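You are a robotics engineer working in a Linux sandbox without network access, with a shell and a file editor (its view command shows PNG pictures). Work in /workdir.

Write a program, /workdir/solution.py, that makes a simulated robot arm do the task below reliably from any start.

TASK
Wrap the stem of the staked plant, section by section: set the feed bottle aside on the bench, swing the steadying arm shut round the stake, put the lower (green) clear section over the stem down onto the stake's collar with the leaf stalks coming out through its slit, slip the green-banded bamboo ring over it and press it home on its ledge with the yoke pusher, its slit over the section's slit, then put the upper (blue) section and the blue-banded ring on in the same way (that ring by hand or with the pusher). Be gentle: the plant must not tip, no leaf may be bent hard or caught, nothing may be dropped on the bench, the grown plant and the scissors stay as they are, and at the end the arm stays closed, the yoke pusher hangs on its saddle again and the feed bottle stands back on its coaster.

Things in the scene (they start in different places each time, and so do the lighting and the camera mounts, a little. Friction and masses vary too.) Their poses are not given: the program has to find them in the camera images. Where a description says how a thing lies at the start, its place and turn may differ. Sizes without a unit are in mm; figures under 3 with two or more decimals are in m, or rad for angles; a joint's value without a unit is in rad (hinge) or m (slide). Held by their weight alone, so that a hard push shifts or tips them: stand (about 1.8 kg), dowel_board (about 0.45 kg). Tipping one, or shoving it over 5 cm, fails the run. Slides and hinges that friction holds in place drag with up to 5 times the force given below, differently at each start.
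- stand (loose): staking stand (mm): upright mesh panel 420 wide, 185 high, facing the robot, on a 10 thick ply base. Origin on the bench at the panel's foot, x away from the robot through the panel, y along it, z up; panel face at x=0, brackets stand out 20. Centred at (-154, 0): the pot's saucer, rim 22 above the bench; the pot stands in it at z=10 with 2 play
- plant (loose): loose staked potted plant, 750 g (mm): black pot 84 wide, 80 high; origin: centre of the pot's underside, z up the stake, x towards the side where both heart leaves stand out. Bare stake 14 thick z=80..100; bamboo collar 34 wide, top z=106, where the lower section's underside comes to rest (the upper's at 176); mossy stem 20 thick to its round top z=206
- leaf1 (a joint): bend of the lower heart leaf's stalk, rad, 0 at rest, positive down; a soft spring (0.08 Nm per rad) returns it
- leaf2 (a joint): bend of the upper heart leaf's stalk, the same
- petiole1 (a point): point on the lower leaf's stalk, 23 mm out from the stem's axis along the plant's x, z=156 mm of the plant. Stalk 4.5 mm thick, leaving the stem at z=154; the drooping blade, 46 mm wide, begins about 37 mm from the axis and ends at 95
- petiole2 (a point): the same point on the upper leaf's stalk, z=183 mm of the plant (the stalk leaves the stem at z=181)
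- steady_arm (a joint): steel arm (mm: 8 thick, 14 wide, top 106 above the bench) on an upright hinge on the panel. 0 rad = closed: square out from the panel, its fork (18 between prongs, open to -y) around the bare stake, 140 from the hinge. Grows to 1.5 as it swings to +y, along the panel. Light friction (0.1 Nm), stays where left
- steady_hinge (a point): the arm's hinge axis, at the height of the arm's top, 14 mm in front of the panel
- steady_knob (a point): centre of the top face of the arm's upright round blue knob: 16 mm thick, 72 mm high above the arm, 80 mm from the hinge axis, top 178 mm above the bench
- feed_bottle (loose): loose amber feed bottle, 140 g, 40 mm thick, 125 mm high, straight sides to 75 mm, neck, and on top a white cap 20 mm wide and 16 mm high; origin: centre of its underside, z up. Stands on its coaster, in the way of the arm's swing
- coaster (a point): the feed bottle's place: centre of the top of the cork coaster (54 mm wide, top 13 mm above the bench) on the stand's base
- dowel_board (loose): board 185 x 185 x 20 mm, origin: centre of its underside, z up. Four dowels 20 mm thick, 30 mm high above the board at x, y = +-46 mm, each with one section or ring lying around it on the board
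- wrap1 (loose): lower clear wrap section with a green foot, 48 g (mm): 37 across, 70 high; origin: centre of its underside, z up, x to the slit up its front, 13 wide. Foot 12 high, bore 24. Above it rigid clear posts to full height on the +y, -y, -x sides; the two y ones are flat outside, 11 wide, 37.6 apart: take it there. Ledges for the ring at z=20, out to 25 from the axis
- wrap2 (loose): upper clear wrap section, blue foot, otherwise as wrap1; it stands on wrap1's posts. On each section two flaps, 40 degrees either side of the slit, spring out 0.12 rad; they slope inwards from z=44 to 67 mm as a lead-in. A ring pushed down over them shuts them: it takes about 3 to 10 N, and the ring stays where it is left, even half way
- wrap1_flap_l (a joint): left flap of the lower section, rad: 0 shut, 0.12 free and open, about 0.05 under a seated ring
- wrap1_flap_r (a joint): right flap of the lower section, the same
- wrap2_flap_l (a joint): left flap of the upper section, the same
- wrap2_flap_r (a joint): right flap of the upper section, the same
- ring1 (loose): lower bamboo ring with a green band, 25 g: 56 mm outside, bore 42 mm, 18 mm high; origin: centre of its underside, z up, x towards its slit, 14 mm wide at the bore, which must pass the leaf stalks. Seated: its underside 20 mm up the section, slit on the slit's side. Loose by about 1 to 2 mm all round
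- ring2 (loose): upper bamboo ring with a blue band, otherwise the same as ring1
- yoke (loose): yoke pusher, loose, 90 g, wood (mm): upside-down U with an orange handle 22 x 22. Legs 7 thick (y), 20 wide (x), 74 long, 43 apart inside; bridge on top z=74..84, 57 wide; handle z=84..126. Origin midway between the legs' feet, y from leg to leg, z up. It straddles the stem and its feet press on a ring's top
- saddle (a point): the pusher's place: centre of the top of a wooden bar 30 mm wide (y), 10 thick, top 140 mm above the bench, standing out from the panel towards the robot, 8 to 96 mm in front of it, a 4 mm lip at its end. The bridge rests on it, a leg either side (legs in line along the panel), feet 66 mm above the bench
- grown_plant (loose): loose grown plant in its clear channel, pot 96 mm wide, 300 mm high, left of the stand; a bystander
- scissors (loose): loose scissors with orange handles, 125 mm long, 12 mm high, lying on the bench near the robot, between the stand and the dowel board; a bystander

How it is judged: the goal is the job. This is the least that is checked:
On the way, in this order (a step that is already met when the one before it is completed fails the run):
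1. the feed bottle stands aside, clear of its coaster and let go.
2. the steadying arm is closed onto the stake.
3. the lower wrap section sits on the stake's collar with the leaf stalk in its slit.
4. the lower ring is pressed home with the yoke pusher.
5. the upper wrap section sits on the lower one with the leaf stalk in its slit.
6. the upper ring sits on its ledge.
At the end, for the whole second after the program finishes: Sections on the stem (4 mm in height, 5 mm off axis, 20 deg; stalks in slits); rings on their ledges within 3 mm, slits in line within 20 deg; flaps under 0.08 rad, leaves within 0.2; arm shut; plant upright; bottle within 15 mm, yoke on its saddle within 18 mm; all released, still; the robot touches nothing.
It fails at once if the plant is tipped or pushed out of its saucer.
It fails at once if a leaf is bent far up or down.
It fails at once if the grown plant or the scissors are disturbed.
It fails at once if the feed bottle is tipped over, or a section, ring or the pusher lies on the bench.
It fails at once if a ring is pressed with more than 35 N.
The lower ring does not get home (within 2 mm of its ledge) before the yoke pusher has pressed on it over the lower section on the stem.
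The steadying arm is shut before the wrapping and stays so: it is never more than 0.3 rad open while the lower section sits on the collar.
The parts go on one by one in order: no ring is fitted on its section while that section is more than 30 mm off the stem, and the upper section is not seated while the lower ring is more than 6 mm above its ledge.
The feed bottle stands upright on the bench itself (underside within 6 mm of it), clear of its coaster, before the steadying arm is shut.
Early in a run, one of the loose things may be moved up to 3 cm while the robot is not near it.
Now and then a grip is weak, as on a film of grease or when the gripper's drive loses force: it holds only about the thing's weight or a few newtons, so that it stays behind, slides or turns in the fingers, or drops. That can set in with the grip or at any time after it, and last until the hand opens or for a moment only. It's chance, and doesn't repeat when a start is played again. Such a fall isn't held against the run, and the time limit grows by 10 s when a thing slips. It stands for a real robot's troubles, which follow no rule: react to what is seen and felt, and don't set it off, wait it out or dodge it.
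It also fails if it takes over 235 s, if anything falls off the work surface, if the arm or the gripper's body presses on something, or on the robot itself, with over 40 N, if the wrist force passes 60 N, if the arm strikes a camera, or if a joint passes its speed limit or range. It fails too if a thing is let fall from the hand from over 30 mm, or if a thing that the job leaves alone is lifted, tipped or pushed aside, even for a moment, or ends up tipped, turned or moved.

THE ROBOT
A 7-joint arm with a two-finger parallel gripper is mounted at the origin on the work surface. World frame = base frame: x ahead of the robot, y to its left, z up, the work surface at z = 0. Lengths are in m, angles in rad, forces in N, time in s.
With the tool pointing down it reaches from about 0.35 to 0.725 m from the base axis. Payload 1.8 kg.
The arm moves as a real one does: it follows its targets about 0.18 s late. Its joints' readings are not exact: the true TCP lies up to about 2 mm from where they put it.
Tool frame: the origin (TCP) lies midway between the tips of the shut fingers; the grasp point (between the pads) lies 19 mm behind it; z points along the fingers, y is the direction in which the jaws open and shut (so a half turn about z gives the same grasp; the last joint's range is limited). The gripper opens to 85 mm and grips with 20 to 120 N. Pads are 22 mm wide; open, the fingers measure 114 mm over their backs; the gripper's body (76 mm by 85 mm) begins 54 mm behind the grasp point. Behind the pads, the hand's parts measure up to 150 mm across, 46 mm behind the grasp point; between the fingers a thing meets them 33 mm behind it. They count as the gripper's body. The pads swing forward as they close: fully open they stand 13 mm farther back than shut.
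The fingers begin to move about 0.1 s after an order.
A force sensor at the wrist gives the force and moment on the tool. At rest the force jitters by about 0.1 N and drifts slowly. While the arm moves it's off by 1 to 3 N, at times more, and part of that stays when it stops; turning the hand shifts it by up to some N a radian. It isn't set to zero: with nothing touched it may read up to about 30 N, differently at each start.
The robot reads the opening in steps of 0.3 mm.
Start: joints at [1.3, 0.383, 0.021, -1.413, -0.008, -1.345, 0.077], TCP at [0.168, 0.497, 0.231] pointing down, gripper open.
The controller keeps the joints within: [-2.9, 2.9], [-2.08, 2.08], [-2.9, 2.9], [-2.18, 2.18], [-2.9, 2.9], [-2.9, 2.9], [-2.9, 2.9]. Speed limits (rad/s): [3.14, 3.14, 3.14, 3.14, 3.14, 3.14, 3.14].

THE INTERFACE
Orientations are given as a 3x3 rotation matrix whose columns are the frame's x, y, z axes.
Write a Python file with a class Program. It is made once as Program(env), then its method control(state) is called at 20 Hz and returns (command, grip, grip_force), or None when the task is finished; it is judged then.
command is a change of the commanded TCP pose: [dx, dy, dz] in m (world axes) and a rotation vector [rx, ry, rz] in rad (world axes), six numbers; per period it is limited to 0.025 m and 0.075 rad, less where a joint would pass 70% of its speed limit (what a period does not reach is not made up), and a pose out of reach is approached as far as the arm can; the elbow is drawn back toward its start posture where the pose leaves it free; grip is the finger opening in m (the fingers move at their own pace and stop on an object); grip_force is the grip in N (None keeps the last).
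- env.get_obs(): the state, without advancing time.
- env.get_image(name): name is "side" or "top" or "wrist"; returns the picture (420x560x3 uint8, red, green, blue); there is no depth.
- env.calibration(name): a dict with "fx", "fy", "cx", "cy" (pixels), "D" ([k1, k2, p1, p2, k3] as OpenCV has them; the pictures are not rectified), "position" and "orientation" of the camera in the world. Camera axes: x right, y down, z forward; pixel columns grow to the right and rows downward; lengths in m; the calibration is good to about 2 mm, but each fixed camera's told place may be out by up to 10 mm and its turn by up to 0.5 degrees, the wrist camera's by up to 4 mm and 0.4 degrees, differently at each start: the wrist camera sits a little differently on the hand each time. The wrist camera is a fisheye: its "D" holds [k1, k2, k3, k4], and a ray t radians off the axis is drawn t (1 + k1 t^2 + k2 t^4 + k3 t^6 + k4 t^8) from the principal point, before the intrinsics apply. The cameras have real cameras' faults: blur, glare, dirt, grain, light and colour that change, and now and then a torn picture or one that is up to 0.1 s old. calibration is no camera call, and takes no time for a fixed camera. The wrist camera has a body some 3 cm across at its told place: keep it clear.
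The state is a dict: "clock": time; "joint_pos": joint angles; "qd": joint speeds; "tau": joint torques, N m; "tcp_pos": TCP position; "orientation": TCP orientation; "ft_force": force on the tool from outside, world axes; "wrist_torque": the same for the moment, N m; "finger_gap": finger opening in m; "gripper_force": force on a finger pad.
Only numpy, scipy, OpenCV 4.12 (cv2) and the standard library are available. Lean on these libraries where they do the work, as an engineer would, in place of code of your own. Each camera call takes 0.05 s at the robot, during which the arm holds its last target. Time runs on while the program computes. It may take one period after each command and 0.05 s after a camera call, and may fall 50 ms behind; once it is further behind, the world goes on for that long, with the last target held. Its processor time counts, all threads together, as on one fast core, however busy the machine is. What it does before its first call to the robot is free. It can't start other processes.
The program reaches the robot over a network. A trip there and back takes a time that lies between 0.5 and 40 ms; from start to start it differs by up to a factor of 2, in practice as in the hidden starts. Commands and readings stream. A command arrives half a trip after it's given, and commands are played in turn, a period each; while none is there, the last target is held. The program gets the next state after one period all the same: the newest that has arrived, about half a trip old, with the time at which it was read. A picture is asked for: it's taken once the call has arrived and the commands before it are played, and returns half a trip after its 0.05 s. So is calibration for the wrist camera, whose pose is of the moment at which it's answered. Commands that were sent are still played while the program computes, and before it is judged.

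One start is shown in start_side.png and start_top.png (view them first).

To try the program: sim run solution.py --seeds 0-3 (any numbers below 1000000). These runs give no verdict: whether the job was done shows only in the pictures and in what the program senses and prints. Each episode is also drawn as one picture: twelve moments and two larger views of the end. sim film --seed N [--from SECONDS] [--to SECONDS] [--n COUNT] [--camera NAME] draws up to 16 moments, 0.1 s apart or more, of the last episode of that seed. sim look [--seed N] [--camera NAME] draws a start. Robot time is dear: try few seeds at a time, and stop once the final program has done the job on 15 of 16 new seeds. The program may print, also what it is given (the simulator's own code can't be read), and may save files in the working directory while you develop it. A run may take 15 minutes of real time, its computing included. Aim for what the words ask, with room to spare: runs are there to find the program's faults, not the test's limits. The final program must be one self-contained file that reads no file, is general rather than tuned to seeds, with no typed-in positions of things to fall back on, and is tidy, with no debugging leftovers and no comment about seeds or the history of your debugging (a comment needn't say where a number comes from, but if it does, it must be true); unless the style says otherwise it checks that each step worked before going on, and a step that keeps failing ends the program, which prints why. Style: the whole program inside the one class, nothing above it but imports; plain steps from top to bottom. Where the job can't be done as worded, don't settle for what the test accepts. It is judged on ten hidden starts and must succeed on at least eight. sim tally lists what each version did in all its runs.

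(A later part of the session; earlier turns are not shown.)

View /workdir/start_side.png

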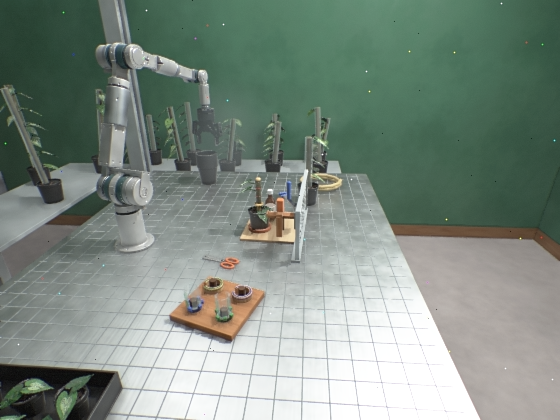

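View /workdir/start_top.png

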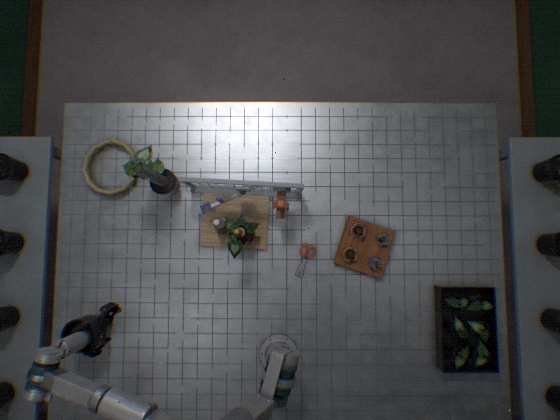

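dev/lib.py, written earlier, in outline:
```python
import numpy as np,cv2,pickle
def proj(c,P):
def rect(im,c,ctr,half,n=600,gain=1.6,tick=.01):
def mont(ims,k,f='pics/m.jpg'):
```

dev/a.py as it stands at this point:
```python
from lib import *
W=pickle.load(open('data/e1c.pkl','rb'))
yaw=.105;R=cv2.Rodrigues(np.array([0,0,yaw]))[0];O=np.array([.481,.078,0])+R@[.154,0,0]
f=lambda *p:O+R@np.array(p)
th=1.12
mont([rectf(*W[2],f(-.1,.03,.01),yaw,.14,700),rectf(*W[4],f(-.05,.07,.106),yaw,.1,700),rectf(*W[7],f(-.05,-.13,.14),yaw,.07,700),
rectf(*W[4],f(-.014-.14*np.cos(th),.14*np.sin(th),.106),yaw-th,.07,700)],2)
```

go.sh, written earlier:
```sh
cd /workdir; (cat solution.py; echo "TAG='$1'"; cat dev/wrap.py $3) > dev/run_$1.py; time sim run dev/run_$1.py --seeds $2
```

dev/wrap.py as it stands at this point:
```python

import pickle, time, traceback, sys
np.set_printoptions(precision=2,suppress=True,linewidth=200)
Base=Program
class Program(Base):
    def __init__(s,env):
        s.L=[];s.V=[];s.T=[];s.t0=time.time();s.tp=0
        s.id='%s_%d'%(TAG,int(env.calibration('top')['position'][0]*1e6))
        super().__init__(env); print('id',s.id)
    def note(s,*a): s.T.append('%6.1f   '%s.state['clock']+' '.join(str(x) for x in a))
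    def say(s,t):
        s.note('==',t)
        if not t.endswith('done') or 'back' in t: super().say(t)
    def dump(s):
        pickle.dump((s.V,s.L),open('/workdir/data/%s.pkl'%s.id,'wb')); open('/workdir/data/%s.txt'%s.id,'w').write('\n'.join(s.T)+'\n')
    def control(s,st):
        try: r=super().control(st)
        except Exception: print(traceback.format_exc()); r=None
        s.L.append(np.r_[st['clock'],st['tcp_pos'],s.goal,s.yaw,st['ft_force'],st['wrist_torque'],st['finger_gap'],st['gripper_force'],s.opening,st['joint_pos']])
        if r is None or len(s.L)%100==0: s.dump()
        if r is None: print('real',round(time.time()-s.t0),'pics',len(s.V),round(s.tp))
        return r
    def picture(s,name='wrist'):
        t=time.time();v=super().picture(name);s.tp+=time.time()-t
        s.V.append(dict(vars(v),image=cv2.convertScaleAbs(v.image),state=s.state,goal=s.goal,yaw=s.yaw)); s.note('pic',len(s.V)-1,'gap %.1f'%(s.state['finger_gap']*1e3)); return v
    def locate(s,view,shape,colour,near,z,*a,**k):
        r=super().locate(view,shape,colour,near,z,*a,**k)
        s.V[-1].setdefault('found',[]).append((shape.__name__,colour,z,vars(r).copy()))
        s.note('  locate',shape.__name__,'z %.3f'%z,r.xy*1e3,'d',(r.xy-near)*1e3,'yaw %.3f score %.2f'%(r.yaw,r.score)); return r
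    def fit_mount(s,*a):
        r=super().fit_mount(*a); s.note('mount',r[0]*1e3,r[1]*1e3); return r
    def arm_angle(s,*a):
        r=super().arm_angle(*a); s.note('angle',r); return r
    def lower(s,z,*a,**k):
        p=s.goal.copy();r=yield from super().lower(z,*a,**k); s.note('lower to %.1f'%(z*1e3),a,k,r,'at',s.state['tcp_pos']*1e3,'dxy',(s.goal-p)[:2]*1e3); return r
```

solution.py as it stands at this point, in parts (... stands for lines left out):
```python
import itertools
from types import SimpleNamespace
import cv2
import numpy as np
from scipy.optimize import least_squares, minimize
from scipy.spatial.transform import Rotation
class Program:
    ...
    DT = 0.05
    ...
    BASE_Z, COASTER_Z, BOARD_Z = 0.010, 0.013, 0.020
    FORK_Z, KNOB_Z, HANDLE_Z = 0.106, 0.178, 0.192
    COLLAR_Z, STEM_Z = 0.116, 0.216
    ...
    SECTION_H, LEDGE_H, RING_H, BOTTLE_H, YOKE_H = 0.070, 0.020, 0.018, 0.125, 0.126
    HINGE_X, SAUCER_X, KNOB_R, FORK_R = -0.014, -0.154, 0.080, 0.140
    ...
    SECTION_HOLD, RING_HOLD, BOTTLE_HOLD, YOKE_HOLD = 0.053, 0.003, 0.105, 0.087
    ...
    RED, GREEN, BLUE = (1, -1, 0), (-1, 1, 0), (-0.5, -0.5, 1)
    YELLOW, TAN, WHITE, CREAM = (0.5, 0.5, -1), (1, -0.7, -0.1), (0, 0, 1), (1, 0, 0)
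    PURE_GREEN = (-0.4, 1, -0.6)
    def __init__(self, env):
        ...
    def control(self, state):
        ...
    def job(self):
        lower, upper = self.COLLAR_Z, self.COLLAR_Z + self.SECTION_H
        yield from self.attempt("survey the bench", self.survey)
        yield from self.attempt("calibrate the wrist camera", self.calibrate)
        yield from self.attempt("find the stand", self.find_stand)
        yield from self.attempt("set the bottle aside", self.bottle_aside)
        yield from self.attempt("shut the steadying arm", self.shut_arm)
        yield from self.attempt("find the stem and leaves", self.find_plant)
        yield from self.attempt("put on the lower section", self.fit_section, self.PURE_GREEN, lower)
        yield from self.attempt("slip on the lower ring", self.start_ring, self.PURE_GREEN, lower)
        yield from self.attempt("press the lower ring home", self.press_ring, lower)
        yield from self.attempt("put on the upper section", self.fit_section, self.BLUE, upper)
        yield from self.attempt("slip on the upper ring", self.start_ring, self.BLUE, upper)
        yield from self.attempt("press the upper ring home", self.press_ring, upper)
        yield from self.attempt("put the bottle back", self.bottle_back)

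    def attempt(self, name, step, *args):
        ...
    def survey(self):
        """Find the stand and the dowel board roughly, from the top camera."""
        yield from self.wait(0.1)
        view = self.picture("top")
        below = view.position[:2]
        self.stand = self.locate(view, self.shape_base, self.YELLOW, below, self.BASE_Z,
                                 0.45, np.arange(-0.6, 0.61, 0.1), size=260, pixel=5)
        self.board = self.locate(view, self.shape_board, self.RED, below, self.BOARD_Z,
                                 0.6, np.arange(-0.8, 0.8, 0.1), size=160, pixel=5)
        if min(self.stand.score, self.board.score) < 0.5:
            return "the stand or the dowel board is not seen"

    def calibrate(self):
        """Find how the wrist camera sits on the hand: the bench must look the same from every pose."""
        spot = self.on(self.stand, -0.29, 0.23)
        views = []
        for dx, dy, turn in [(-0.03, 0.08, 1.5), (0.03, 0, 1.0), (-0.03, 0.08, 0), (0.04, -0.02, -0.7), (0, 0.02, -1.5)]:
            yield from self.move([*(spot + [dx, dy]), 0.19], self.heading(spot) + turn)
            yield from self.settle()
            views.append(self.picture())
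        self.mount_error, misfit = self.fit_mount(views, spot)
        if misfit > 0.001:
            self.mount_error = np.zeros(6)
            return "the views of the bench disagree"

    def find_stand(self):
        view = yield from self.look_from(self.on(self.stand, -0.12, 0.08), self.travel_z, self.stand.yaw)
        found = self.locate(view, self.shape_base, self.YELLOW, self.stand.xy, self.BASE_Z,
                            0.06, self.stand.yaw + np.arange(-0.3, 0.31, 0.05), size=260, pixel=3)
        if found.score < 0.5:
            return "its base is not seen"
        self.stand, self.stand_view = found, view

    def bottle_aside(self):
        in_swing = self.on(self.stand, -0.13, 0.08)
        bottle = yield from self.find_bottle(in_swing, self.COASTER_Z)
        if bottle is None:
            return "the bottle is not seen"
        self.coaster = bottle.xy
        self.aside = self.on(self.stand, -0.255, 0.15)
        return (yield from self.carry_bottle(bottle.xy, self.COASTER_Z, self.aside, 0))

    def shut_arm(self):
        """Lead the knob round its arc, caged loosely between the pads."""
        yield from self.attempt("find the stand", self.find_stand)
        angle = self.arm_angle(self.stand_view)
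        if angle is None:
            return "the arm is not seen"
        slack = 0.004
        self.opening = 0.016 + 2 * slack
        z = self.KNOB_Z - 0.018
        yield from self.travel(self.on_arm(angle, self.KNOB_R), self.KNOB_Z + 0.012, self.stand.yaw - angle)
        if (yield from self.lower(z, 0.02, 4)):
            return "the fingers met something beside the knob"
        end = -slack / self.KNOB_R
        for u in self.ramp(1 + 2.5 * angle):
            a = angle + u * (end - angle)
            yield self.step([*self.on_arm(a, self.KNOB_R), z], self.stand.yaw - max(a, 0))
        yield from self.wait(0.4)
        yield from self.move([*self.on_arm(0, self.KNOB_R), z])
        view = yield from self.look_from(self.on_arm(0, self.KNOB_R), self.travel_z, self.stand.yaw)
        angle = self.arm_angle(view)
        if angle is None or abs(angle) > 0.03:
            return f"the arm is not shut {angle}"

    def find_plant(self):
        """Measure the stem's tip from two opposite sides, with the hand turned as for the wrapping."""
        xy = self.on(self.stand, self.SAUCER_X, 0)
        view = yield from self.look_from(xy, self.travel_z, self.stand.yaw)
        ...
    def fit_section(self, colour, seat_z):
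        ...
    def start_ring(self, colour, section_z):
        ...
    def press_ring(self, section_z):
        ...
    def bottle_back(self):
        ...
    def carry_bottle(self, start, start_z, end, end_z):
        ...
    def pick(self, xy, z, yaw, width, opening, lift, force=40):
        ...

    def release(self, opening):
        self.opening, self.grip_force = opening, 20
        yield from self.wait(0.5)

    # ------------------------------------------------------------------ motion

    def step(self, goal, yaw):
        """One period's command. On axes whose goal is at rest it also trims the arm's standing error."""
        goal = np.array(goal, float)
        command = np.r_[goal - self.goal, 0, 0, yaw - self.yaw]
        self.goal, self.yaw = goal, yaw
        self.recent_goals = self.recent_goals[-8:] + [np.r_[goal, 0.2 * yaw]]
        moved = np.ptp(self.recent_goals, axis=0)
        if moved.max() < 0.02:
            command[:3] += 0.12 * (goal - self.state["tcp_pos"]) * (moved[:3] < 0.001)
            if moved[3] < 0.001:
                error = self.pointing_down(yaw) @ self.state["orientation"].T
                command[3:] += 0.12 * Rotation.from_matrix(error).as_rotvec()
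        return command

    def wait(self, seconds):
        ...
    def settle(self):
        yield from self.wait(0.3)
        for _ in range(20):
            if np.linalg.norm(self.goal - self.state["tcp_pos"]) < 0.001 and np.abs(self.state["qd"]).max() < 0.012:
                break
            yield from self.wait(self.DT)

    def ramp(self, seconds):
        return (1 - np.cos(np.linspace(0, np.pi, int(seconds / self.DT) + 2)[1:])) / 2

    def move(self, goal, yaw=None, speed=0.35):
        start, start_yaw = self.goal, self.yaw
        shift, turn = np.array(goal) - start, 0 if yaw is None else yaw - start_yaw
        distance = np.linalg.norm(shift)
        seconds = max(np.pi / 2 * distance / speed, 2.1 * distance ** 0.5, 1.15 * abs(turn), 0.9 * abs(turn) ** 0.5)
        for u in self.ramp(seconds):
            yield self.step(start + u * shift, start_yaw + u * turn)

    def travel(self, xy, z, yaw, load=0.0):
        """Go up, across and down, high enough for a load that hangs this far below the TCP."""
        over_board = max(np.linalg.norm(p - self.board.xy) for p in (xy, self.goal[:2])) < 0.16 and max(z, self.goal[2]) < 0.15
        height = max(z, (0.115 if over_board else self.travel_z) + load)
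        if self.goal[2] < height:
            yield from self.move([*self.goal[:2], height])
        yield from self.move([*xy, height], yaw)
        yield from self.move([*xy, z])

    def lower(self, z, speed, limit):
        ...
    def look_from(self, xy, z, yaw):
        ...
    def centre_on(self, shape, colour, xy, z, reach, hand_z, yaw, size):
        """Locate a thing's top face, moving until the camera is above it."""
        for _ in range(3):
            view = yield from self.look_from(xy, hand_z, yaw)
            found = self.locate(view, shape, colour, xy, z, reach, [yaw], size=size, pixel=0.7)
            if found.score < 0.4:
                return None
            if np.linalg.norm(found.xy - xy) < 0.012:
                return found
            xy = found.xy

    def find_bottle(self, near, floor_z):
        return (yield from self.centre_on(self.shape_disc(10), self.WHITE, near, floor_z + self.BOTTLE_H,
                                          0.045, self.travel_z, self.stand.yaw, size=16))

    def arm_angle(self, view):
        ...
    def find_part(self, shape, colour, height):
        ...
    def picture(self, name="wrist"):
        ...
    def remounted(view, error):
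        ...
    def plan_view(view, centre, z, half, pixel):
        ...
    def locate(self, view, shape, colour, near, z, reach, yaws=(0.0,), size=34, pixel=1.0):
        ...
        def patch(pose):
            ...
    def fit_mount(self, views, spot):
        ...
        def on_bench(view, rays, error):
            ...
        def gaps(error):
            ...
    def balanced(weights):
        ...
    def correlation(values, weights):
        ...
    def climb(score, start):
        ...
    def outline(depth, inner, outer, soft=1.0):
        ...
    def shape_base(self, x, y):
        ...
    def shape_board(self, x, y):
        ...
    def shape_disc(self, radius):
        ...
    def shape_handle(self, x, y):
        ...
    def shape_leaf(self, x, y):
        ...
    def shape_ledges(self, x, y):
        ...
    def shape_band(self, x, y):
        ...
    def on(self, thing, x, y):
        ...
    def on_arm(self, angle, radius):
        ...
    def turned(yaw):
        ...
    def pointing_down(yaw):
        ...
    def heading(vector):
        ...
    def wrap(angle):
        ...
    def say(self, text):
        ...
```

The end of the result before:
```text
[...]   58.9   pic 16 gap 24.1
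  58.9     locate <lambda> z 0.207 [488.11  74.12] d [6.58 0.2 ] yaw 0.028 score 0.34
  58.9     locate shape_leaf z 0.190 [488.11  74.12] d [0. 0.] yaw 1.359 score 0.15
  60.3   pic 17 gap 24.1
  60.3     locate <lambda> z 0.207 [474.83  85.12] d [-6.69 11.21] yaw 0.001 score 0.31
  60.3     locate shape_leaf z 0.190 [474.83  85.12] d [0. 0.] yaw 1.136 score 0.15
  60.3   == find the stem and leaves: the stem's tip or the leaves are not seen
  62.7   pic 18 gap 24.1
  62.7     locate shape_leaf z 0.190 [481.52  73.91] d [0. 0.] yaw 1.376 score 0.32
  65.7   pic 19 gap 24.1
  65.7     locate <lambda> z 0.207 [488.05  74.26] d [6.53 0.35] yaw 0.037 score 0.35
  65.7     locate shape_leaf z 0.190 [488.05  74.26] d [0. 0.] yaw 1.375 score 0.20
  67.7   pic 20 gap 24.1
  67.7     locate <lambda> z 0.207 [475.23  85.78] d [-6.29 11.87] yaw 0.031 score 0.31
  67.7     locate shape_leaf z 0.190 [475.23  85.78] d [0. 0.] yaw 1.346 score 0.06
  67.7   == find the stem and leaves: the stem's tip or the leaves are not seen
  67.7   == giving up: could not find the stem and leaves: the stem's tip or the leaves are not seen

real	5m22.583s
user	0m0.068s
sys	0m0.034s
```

```bash
cd /workdir; cat >> dev/lib.py <<'E'
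import sys,glob;sys.path.insert(0,'/workdir')
from types import SimpleNamespace as NS
def load(t):
    V,L=pickle.load(open(glob.glob(f'/workdir/data/{t}*.pkl')[0],'rb'));return V,np.array(L)
def cal(v): return dict(fx=v['K'][0,0],fy=v['K'][1,1],cx=v['K'][0,2],cy=v['K'][1,2],D=v['D'],position=v['position'],orientation=v['orientation'])
def view(v): return NS(**dict(v,image=v['image'].astype(np.float32)))
def prog():
    import solution;return solution.Program.__new__(solution.Program)
def raw(v,t='',box=(0,0,560,420),k=1,gain=1.5):
    o=cv2.convertScaleAbs(cv2.resize(v['image'][box[1]:box[3],box[0]:box[2],::-1],None,fx=k,fy=k,interpolation=cv2.INTER_CUBIC),alpha=gain);cv2.putText(o,str(t),(5,20),0,.6,(0,255,255),2);return o
E
cat > dev/a.py <<'E'
from lib import *
V,L=load('a_')
mont([raw(V[i],i) for i in (6,10,11,12,13,14)],3)
np.set_printoptions(precision=2)
for a,b,k in((29.2,30.5,1),(40.2,45.5,3)):
  for l in L[(L[:,0]>a)&(L[:,0]<b)][::k]: print('%.2f'%l[0],l[1:4]*1e3,(l[4:7]-l[1:4])*1e3,l[8:11],l[11:14],l[15])
E
python3 dev/a.py; uptime
```

View /workdir/pics/m.jpg

```text
29.21 [366.57 213.05 112.02] [-0.05 -0.03 -2.82] [  2.52 -14.39  -8.06] [-0.17  0.07 -0.19] 40.15871286392212
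29.26 [366.56 213.04 111.42] [-0.04 -0.02 -2.82] [  2.39 -14.45  -7.95] [-0.14  0.09 -0.2 ] 40.15845000743866
29.31 [366.56 213.04 110.82] [-0.04 -0.02 -2.82] [  2.13 -14.65  -7.66] [-0.15  0.08 -0.2 ] 40.15866816043854
29.36 [366.57 213.04 110.22] [-0.04 -0.03 -2.82] [  2.37 -14.72  -7.67] [-0.16  0.08 -0.2 ] 40.15880763530731
29.41 [366.57 213.03 109.62] [-0.04 -0.02 -2.82] [  2.33 -14.45  -7.8 ] [-0.16  0.08 -0.21] 40.158830881118774
29.46 [366.55 213.02 109.01] [-0.02 -0.   -2.81] [  2.41 -14.72  -7.64] [-0.15  0.08 -0.2 ] 40.158743262290955
29.51 [366.54 213.02 108.41] [-0.02  0.   -2.81] [  2.39 -14.51  -7.64] [-0.15  0.08 -0.21] 40.15885949134827
29.56 [366.55 213.03 107.82] [-0.02 -0.02 -2.82] [  2.82 -14.53  -7.53] [-0.15  0.08 -0.2 ] 40.15873968601227
29.61 [366.53 213.04 107.21] [-0.   -0.02 -2.81] [  2.69 -14.7   -7.58] [-0.16  0.08 -0.21] 40.15883803367615
29.66 [366.53 213.03 106.61] [-0.01 -0.01 -2.81] [  2.7  -14.72  -7.68] [-0.15  0.07 -0.2 ] 40.158918499946594
29.71 [366.53 213.01 106.02] [-0.01  0.01 -2.82] [  2.68 -14.79  -7.54] [-0.15  0.08 -0.2 ] 40.15879690647125
29.76 [366.52 213.04 105.41] [ 0.   -0.03 -2.81] [  2.18 -14.89  -7.79] [-0.15  0.08 -0.21] 40.158979296684265
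29.81 [366.49 212.93 105.15] [0.03 0.09 0.  ] [  2.01 -14.77  -4.73] [-0.11  0.12 -0.2 ] 40.463778376579285
29.86 [366.72 213.07 105.13] [-0.19 -0.05  0.02] [  1.7  -14.75  -1.04] [-0.12  0.28 -0.21] 40.7571941614151
29.91 [366.95 213.16 105.1 ] [-0.43 -0.14  0.05] [  1.35 -14.9    0.35] [-0.13  0.38 -0.2 ] 40.90013265609741
29.96 [366.89 213.14 105.09] [-0.37 -0.12  0.06] [  1.29 -14.82   0.13] [-0.14  0.35 -0.2 ] 40.8984911441803
30.01 [366.78 213.05 104.71] [-0.25 -0.03  0.44] [  2.78 -14.82  -6.89] [-0.15  0.06 -0.21] 0.0
30.06 [366.5  213.01 104.58] [0.03 0.01 0.56] [  2.05 -14.77  -6.43] [-0.14  0.09 -0.21] 0.0
30.11 [366.84 212.7  104.59] [-0.32  0.31  0.56] [  2.3  -15.07  -6.33] [-0.16  0.06 -0.2 ] 0.0
30.16 [366.74 212.94 104.62] [-0.21  0.08  0.53] [  2.04 -14.55  -6.62] [-0.13  0.08 -0.19] 0.0
30.21 [366.67 212.73 104.59] [-0.15  0.28  0.56] [  2.43 -14.6   -7.  ] [-0.14  0.08 -0.2 ] 0.0
30.26 [366.48 212.69 104.61] [0.05 0.33 0.54] [  2.3  -14.55  -6.78] [-0.16  0.09 -0.21] 0.0
30.31 [366.32 212.76 104.61] [0.21 0.26 0.54] [  2.24 -14.54  -6.84] [-0.15  0.08 -0.21] 0.0
30.36 [366.21 212.78 104.62] [0.32 0.24 1.83] [  2.44 -14.4   -6.84] [-0.15  0.08 -0.21] 0.0
30.41 [366.06 212.74 104.59] [0.46 0.28 5.73] [  2.45 -14.33  -6.78] [-0.16  0.08 -0.2 ] 0.0
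30.46 [365.96 212.71 104.62] [ 0.57  0.31 11.98] [  2.64 -14.33  -6.93] [-0.14  0.07 -0.2 ] 0.0
40.24 [578.79 156.1  160.17] [-0.11 -0.07 -0.17] [  1.42 -13.99  -6.39] [ 0.03  0.03 -0.04] 0.0
40.39 [578.71 156.05 159.55] [-0.74 -0.47  0.45] [  1.28 -13.93  -6.28] [ 0.02  0.03 -0.04] 0.0
40.54 [578.1  155.74 158.32] [-1.42 -1.    1.68] [  1.51 -13.97  -6.81] [ 0.03  0.02 -0.05] 0.0
40.69 [577.39 155.28 158.81] [-2.54 -1.78  1.19] [  2.44 -13.79  -7.68] [ 0.09 -0.13 -0.05] 0.4782805033028126
40.84 [576.97 155.13 159.37] [-4.43 -3.32  0.63] [  7.45 -12.13 -12.47] [ 0.27 -0.93 -0.1 ] 2.7282580733299255
40.99 [573.94 154.86 160.13] [-4.12 -5.2  -0.13] [  6.78 -12.61 -11.66] [ 0.28 -0.81 -0.09] 2.435682713985443
41.14 [570.64 154.41 160.73] [-3.85 -7.38 -0.73] [  6.02 -11.91 -11.84] [ 0.37 -0.7  -0.1 ] 2.3596014082431793
41.29 [567.2  152.92 160.72] [-3.64 -9.02 -0.72] [  6.17 -10.83 -12.01] [ 0.51 -0.63 -0.1 ] 2.4722079187631607
41.44 [563.84 150.97 160.7 ] [ -3.6  -10.69  -0.7 ] [  5.14 -10.81 -11.74] [ 0.57 -0.63 -0.14] 2.5801540911197662
41.59 [560.43 148.62 160.67] [ -3.49 -12.44  -0.67] [  5.6  -10.46 -12.62] [ 0.64 -0.66 -0.15] 2.7948110550642014
41.74 [556.75 145.75 160.62] [ -2.98 -14.08  -0.62] [  5.32 -10.13 -12.19] [ 0.69 -0.59 -0.15] 2.787432074546814
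41.89 [553.13 142.47 160.59] [ -2.3  -15.68  -0.59] [  4.88  -9.77 -12.43] [ 0.73 -0.52 -0.18] 2.8038013726472855
42.04 [549.66 138.79 160.55] [ -1.44 -17.15  -0.55] [  4.53  -9.16 -12.35] [ 0.79 -0.48 -0.19] 2.8548717498779297
42.19 [546.57 134.74 160.54] [ -0.6  -18.44  -0.54] [  4.15  -9.18 -11.85] [ 0.82 -0.41 -0.2 ] 2.9172655194997787
42.34 [543.83 130.3  160.51] [  0.33 -19.4   -0.51] [  4.53  -8.69 -12.16] [ 0.88 -0.37 -0.23] 2.9729636013507843
42.49 [541.5  125.62 160.47] [  1.26 -20.06  -0.47] [  3.93  -9.04 -12.48] [ 0.9  -0.32 -0.27] 3.007514923810959
42.64 [539.67 120.77 160.47] [  2.1  -20.37  -0.47] [  3.43  -8.69 -11.99] [ 0.92 -0.29 -0.27] 3.024305999279022
42.79 [538.32 115.83 160.43] [  2.85 -20.3   -0.43] [  3.42  -9.11 -12.44] [ 0.93 -0.23 -0.28] 3.027408644556999
42.94 [537.38 111.06 160.45] [  3.49 -20.02  -0.45] [  2.99  -8.42 -11.87] [ 0.94 -0.21 -0.29] 3.0233553797006607
43.09 [536.86 106.62 160.48] [  3.96 -19.6   -0.48] [  2.75  -8.4  -11.89] [ 0.94 -0.17 -0.3 ] 3.01529623568058
43.24 [536.6  102.52 160.46] [  4.34 -18.96  -0.46] [  2.32  -8.43 -11.93] [ 0.95 -0.14 -0.31] 3.005557134747505
43.39 [536.58  98.87 160.46] [  4.57 -18.17  -0.46] [  2.61  -8.87 -11.46] [ 0.94 -0.13 -0.32] 2.9942160844802856
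43.54 [536.72  95.81 160.5 ] [  4.65 -17.31  -0.5 ] [  2.28  -8.32 -11.61] [ 0.95 -0.11 -0.33] 2.9848913848400116
43.69 [537.03  93.6  160.51] [  4.54 -16.62  -0.51] [  2.3   -9.32 -11.63] [ 0.88 -0.05 -0.32] 2.8252825140953064
43.84 [537.04  93.16 160.54] [  4.66 -17.01  -0.54] [  3.1   -7.88 -12.32] [ 1.03 -0.16 -0.34] 3.099093586206436
43.99 [537.87  90.29 160.5 ] [  3.85 -14.3   -0.5 ] [  0.79  -8.76 -11.22] [ 0.92  0.18 -0.31] 2.9284923523664474
44.14 [539.53  87.01 160.59] [  2.2  -11.02  -0.59] [  0.25  -9.87 -10.46] [ 0.75  0.31 -0.27] 2.482706308364868
44.29 [539.73  86.52 160.55] [  1.99 -10.53  -0.55] [-0.09 -8.64 -9.42] [ 0.97  0.38 -0.28] 2.973242774605751
44.44 [540.12  85.73 160.54] [ 1.22 -6.76 -0.54] [-0.04 -7.81 -8.51] [ 1.14  0.43 -0.29] 3.3997144550085068
44.59 [542.65  81.15 160.84] [-1.44 -1.2   4.59] [  0.5   -9.49 -10.1 ] [ 0.88  0.33 -0.29] 2.7237331867218018
44.74 [544.11  78.68 161.61] [-2.89  1.28 28.41] [  0.66  -9.76 -13.25] [ 0.8   0.28 -0.28] 2.445433884859085
44.89 [544.69  78.03 172.61] [-3.47  1.93 48.14] [  1.45  -9.82 -12.92] [ 0.88  0.15 -0.29] 2.5682374835014343
45.04 [549.74  57.77 203.13] [-8.52 22.19 36.49] [  2.23 -14.19  -8.47] [ 0.04  0.13 -0.24] 0.0
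45.19 [548.73  59.17 227.74] [-12.3   19.66  13.26] [  1.9  -14.86  -5.89] [-0.11  0.11 -0.23] 0.0
45.34 [547.5   64.81 238.14] [-33.23   8.79   2.86] [  2.14 -15.45  -6.95] [-0.09  0.11 -0.24] 0.0
45.49 [536.    60.93 242.56] [-51.34   5.69  -1.56] [  2.17 -15.6   -6.42] [-0.07  0.08 -0.23] 0.0
 06:38:16 up 43 min,  0 users,  load average: 0.02, 0.33, 0.32
```

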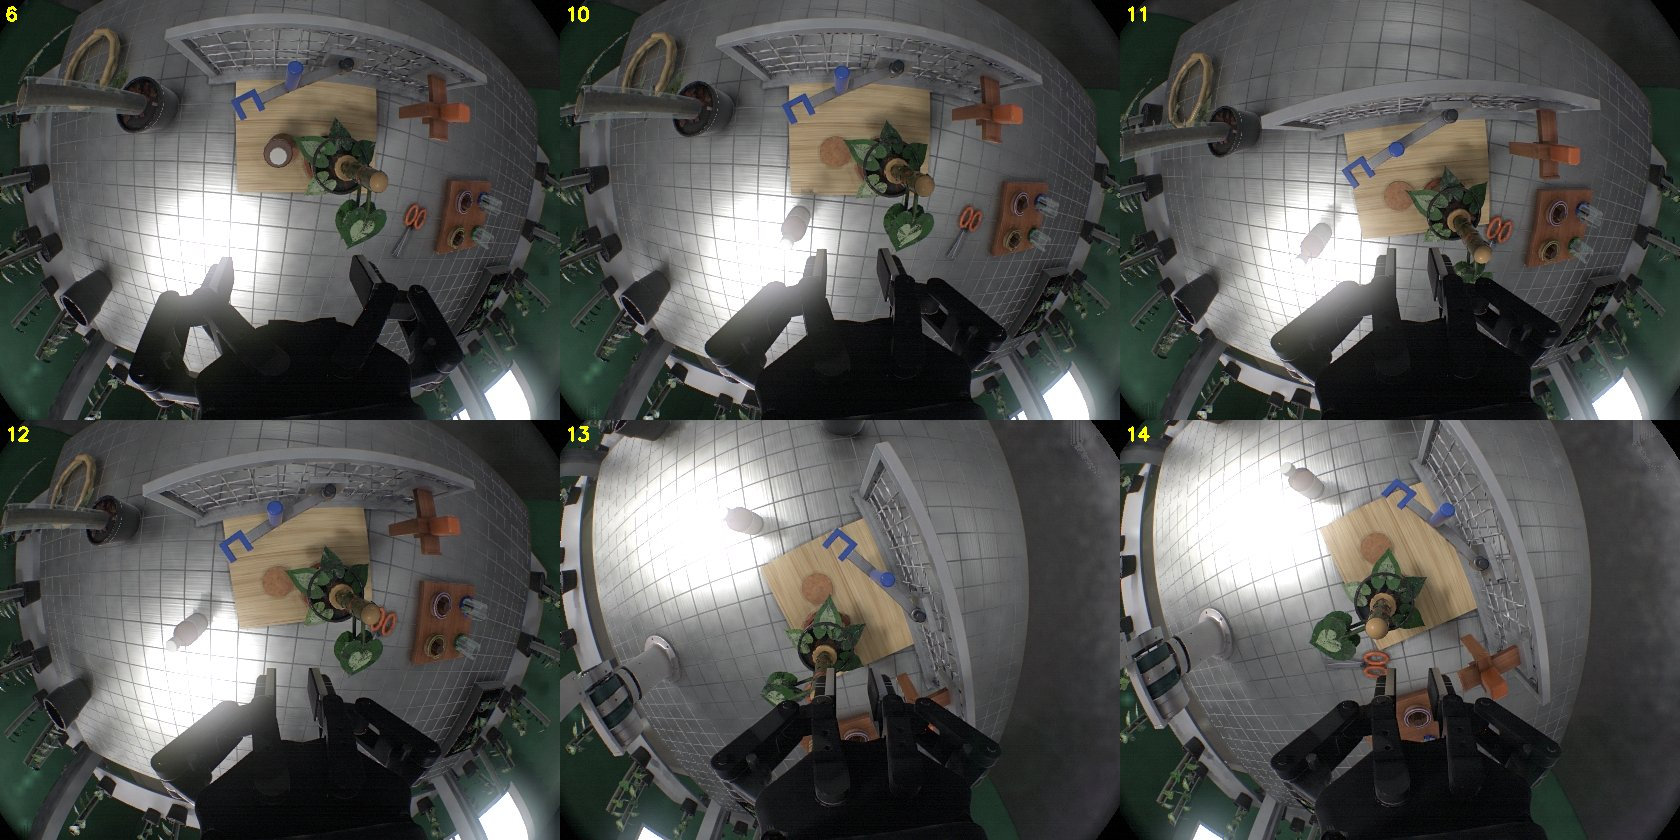

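```bash
cd /workdir; cat > dev/ed.py <<'E'
import re
class Ed:
    def __enter__(s): s.t=open('/workdir/solution.py').read(); return s
    def __exit__(s,e,*a):
        if e is None: compile(s.t,'s','exec'); open('/workdir/solution.py','w').write(s.t)
    def rep(s,a,b):
        assert s.t.count(a)==1,(s.t.count(a),a); s.t=s.t.replace(a,b)
    def fn(s,name,new):
        m=re.search(r'(    @staticmethod\n)?    def %s\(.*?\n\n(?=    (def |@|# ---))'%name,s.t,re.S); assert m,name
        s.t=s.t[:m.start()]+(new.strip('\n')+'\n\n' if new else '')+s.t[m.end():]
E
cat > dev/p.py <<'E'
from ed import Ed
with Ed() as e:
    e.rep('[(-0.03, 0.08, 1.5), (0.03, 0, 1.0), (-0.03, 0.08, 0), (0.04, -0.02, -0.7), (0, 0.02, -1.5)]','[(-0.05, 0.1, 1.3), (0.03, 0, 1.0), (-0.03, 0.08, -0.8), (0.04, -0.01, -1.1)]')
    e.fn('find_stand','''
    def find_stand(self):
        """Measure the stand, which may have shifted, and its steadying arm's angle."""
        view = yield from self.look_from(self.on(self.stand, -0.09, 0.03), self.travel_z, self.stand.yaw)
        rough = self.locate(view, self.shape_base(20), self.YELLOW, self.stand.xy, self.BASE_Z,
                            0.06, self.stand.yaw + np.arange(-0.3, 0.31, 0.1), size=270, pixel=5)
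        stand = self.locate(view, self.shape_base(7), self.YELLOW, rough.xy, self.BASE_Z,
                            0.006, [rough.yaw], size=270, pixel=1.5)
        if stand.score < 0.4:
            return "the stand's base is not seen"
        self.stand = stand
        knob = self.locate(view, self.shape_disc(8), self.BLUE, self.on_arm(0.75, 0.06), self.KNOB_Z, 0.06, size=14, pixel=0.7)
        self.arm_angle = self.wrap(stand.yaw - self.heading(self.on_arm(0, 0) - knob.xy))
        if self.arm_angle > 0.5:
            fork = self.locate(view, self.shape_fork, self.BLUE, self.on_arm(self.arm_angle, self.FORK_R), self.FORK_Z,
                               0.035, stand.yaw - self.arm_angle + np.arange(-0.2, 0.21, 0.1))
            self.arm_angle = self.wrap(stand.yaw - self.heading(self.on_arm(0, 0) - fork.xy))
        if knob.score < 0.4:
            return "the steadying arm is not seen"
''')
    e.fn('arm_angle','')
    e.rep('self.shape_base, self.YELLOW, below','self.shape_base(20), self.YELLOW, below')
    e.fn('shape_base','''
    def shape_base(self, band):
        def shape(x, y):
            depth = np.minimum(99 - abs(x + 113), 125 - abs(y - 35))
            return self.outline(depth, band, band, band / 4) * (np.hypot(x + 180, y + 10) > 65)
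        return shape

    def shape_fork(self, x, y):
        block = np.minimum(17 - abs(x), 15 - abs(y - 1))
        return self.outline(np.minimum(block, np.maximum(abs(x) - 9, y - 8.5)), 9, 4)
''')
    e.fn('shut_arm','''
    def shut_arm(self):
        """Turn the arm by its knob. A push would slide the stand if the hinge is stiff, so the hand
        grips the knob hard, turns with it, and leans on it to hold the stand on the bench."""
        yield from self.attempt("find the stand", self.find_stand)
        start, z = self.arm_angle, self.KNOB_Z - 0.022
        self.opening = 0.028
        yield from self.travel(self.on_arm(start, self.KNOB_R), self.KNOB_Z + 0.01, self.stand.yaw - start)
        if (yield from self.lower(z, 0.04, 5)):
            return "the fingers met something beside the knob"
        unloaded = self.state["ft_force"][2]
        self.opening, self.grip_force = 0, 100
        yield from self.wait(0.5)
        for u in np.r_[np.zeros(8), self.ramp(1 + 1.5 * abs(start)), np.ones(6)]:
            angle = start * (1 - u)
            z += 2e-5 * (self.state["ft_force"][2] - unloaded - 10)
            yield self.step([*self.on_arm(angle, self.KNOB_R), z], self.stand.yaw - angle, trim=False)
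        yield from self.release(0.032)
        problem = yield from self.find_stand()
        if problem or abs(self.arm_angle) > 0.04:
            return problem or f"the arm stands at {self.arm_angle:.2f} rad"
''')
    e.rep('def step(self, goal, yaw):','def step(self, goal, yaw, trim=True):')
    e.rep('if moved.max() < 0.02:','if trim and moved.max() < 0.02:')
    e.fn('ramp','''
    def ramp(self, seconds):
        """Progress from 0 to 1 in each period, starting and ending softly."""
        speed = np.sin(np.linspace(0, np.pi, int(seconds / self.DT) + 3)[1:-1]) ** 0.8
        return np.cumsum(speed) / speed.sum()
''')
    e.fn('move','''
    def follow(self, poses, speed=0.4):
        """Run through (x, y, z, yaw) poses in straight lines, with the corners slightly rounded."""
        steps = np.zeros((0, 4))
        for leg in np.diff([np.r_[self.goal, self.yaw], *poses], axis=0):
            distance, turn = np.linalg.norm(leg[:3]), abs(leg[3])
            seconds = max(1.45 * distance / speed, 1.9 * distance ** 0.5, 1.03 * turn, 0.8 * turn ** 0.5)
            more = np.outer(np.diff(self.ramp(seconds), prepend=0), leg)
            overlap = min(4, len(steps) // 2, len(more) // 2)
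            steps[len(steps) - overlap:] += more[:overlap]
            steps = np.vstack([steps, more[overlap:]])
        for change in steps:
            yield self.step(self.goal + change[:3], self.yaw + change[3])

    def move(self, goal, yaw=None, speed=0.4):
        yield from self.follow([[*goal, self.yaw if yaw is None else yaw]], speed)
''')
    e.rep('''        if self.goal[2] < height:
            yield from self.move([*self.goal[:2], height])
        yield from self.move([*xy, height], yaw)
        yield from self.move([*xy, z])
''','''        yield from self.follow([[*self.goal[:2], max(height, self.goal[2]), self.yaw], [*xy, height, yaw], [*xy, z, yaw]])
''')
    e.rep('0.045, self.travel_z, self.stand.yaw, size=16','0.045, self.travel_z, self.stand.yaw + 0.6, size=16')
    e.rep("found.xy - xy) < 0.012","found.xy - xy) < 0.016")
    e.rep("self.on(self.stand, -0.13, 0.08)","self.on_arm(0.6, self.FORK_R + 0.01)")
E
python3 dev/p.py; python3 - <<'E'
t=open('/workdir/dev/wrap.py').read()
t=t.replace("""    def arm_angle(s,*a):
        r=super().arm_angle(*a); s.note('angle',r); return r""","""    def find_stand(s,*a):
        r=yield from super().find_stand(*a); s.note('angle',getattr(s,'arm_angle',None)); return r""")
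open('/workdir/dev/wrap.py','w').write(t)
E
bash dev/go.sh b 1; cat data/b_*.txt
```

```text
seed 1: ran (102.6 s, 0.64 s of it while the program computed)
  peaks (forces smoothed over 0.04 s; joint_speed as a share of its limit): {'wrist_N': 12.71, 'joint_speed': 0.57}
  printed:
    id b_425243
      41.6 s  shut the steadying arm: the arm stands at 0.04 rad
     101.3 s  giving up: blocked
    real 408 pics 24 32
seed 1 drawn, picture: /workdir/pics/film_5_1.png
1 run
   0.1   pic 0 gap 85.3
   0.1     locate shape z 0.010 [629.31 107.09] d [204.07  78.7 ] yaw 0.107 score 0.71
   0.1     locate shape_board z 0.020 [ 412.74 -310.05] d [ -12.5  -338.44] yaw 0.157 score 0.93
   0.1   == survey the bench: done
   2.3   pic 1 gap 85.0
   4.4   pic 2 gap 85.0
   7.7   pic 3 gap 85.0
   9.7   pic 4 gap 85.0
   9.7   mount [ 3.87 -0.78  0.97  0.99  0.18 -0.99] 0.2159787644248068
   9.7   == calibrate the wrist camera: done
  12.3   pic 5 gap 85.0
  12.3     locate shape z 0.010 [633.03  93.94] d [  3.72 -13.15] yaw 0.117 score 0.62
  12.3     locate shape z 0.010 [634.5   93.45] d [ 1.47 -0.49] yaw 0.109 score 0.53
  12.3     locate <lambda> z 0.178 [576.94 159.23] d [ 4.44 31.42] yaw 0.034 score 0.83
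  12.3     locate shape_fork z 0.106 [545.88 209.73] d [1.47 0.34] yaw -1.018 score 0.92
  12.3   angle 1.114567539004998
  12.3   == find the stand: done
  13.9   pic 6 gap 85.0
  13.9     locate <lambda> z 0.138 [485.71 166.38] d [-2.6   3.71] yaw 0.707 score 0.93
  17.7   lower to 118.0 (0.04, 6) {} False at [485.49 166.28 118.74] dxy [0. 0.]
  25.7   lower to 100.0 (0.012, 2.5) {} True at [364.88 214.85 105.08] dxy [0. 0.]
  28.5   pic 7 gap 37.8
  28.5     locate <lambda> z 0.125 [365.06 214.67] d [ 0.35 -0.17] yaw 0.749 score 0.93
  28.5   == set the bottle aside: done
  30.8   pic 8 gap 37.8
  30.8     locate shape z 0.010 [632.5   95.55] d [-2.   2.1] yaw 0.126 score 0.61
  30.8     locate shape z 0.010 [634.85  93.41] d [ 2.35 -2.14] yaw 0.108 score 0.54
  30.8     locate <lambda> z 0.178 [577.35 158.97] d [ 4.5  31.17] yaw -0.002 score 0.84
  30.8     locate shape_fork z 0.106 [546.19 209.64] d [1.53 0.35] yaw -1.021 score 0.92
  30.8   angle 1.1136912163524917
  30.8   == find the stand: done
  34.9   lower to 156.0 (0.04, 5) {} False at [578.01 159.34 156.92] dxy [0. 0.]
  41.6   pic 9 gap 32.0
  41.6     locate shape z 0.010 [634.91  92.79] d [ 0.07 -0.62] yaw 0.105 score 0.93
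  41.6     locate shape z 0.010 [634.9  93.1] d [-0.01  0.31] yaw 0.107 score 0.89
  41.6     locate <lambda> z 0.178 [540.14  86.55] d [-32.82 -41.02] yaw 0.031 score 0.87
  41.6   angle 0.04467275741915122
  41.6   == shut the steadying arm: the arm stands at 0.04 rad
  43.2   pic 10 gap 32.0
  43.2     locate shape z 0.010 [635.02  92.64] d [ 0.12 -0.46] yaw 0.105 score 0.93
  43.2     locate shape z 0.010 [635.03  93.17] d [0.02 0.54] yaw 0.107 score 0.89
  43.2     locate <lambda> z 0.178 [540.25  86.57] d [-32.82 -41.05] yaw 0.031 score 0.87
  43.2   angle 0.04452294021149239
  43.2   == find the stand: done
  45.8   lower to 156.0 (0.04, 5) {} False at [541.23  86.76 155.94] dxy [0. 0.]
  50.4   pic 11 gap 32.0
  50.4     locate shape z 0.010 [635.08  92.33] d [ 0.04 -0.84] yaw 0.104 score 0.93
  50.4     locate shape z 0.010 [635.11  92.85] d [0.03 0.52] yaw 0.107 score 0.89
  50.4     locate <lambda> z 0.178 [540.27  85.89] d [-32.91 -41.46] yaw 0.069 score 0.87
  50.4   angle 0.03927840845765607
  50.4   == shut the steadying arm: done
  51.6   pic 12 gap 32.0
  51.6     locate shape_leaf z 0.190 [481.99  76.44] d [0. 0.] yaw 0.021 score 0.87
  52.7   pic 13 gap 32.0
  52.7     locate <lambda> z 0.207 [480.76  77.14] d [-1.23  0.71] yaw 0.002 score 0.79
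  52.7     locate shape_leaf z 0.190 [480.76  77.14] d [0. 0.] yaw 0.031 score 0.74
  53.9   pic 14 gap 32.0
  53.9     locate <lambda> z 0.207 [480.92  76.95] d [-1.07  0.51] yaw 0.045 score 0.85
  53.9     locate shape_leaf z 0.190 [480.92  76.95] d [0. 0.] yaw 0.021 score 0.78
  53.9   == find the stem and leaves: done
  57.1   pic 15 gap 32.0
  57.1     locate shape_ledges z 0.040 [ 380.11 -376.98] d [-32.63 -66.93] yaw 1.126 score 0.79
  59.9   pic 16 gap 32.0
  59.9     locate shape_ledges z 0.040 [ 380.37 -377.36] d [ 0.26 -0.38] yaw 1.127 score 0.84
  63.3   lower to 73.0 (0.04, 6) {} False at [ 380.23 -377.25   73.3 ] dxy [0. 0.]
  65.3   pic 17 gap 36.5
  69.2   pic 18 gap 36.5
  72.9   lower to 257.0 (0.012, 3) {} False at [480.84  77.03 256.99] dxy [0. 0.]
  77.7   lower to 174.0 (0.02, 3) {} False at [480.84  77.03 174.2 ] dxy [0. 0.]
  79.3   lower to 165.0 (0.005, 2) {} True at [480.73  77.07 168.81] dxy [0. 0.]
  81.3   pic 19 gap 51.9
  81.3     locate shape_ledges z 0.136 [480.42  76.34] d [-0.41 -0.7 ] yaw 0.015 score 0.56
  81.3   == put on the lower section: done
  84.6   pic 20 gap 51.9
  84.6     locate shape_band z 0.038 [ 365.37 -286.05] d [-47.37  24.  ] yaw -0.284 score 0.90
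  86.7   pic 21 gap 51.9
  86.7     locate shape_band z 0.038 [ 365.32 -285.84] d [-0.06  0.22] yaw -0.276 score 0.90
  90.5   lower to 23.0 (0.04, 6) {} False at [ 365.25 -285.84   24.31] dxy [0. 0.]
  92.6   pic 22 gap 54.4
  96.1   pic 23 gap 54.4
  99.6   lower to 194.0 (0.02, 3) {} False at [480.86  77.03 194.21] dxy [0. 0.]
 101.3   lower to 182.0 (0.006, 3) {} True at [480.43  76.95 187.91] dxy [0. 0.]
 101.3   == giving up: blocked

real	7m6.853s
user	0m0.060s
sys	0m0.017s
```

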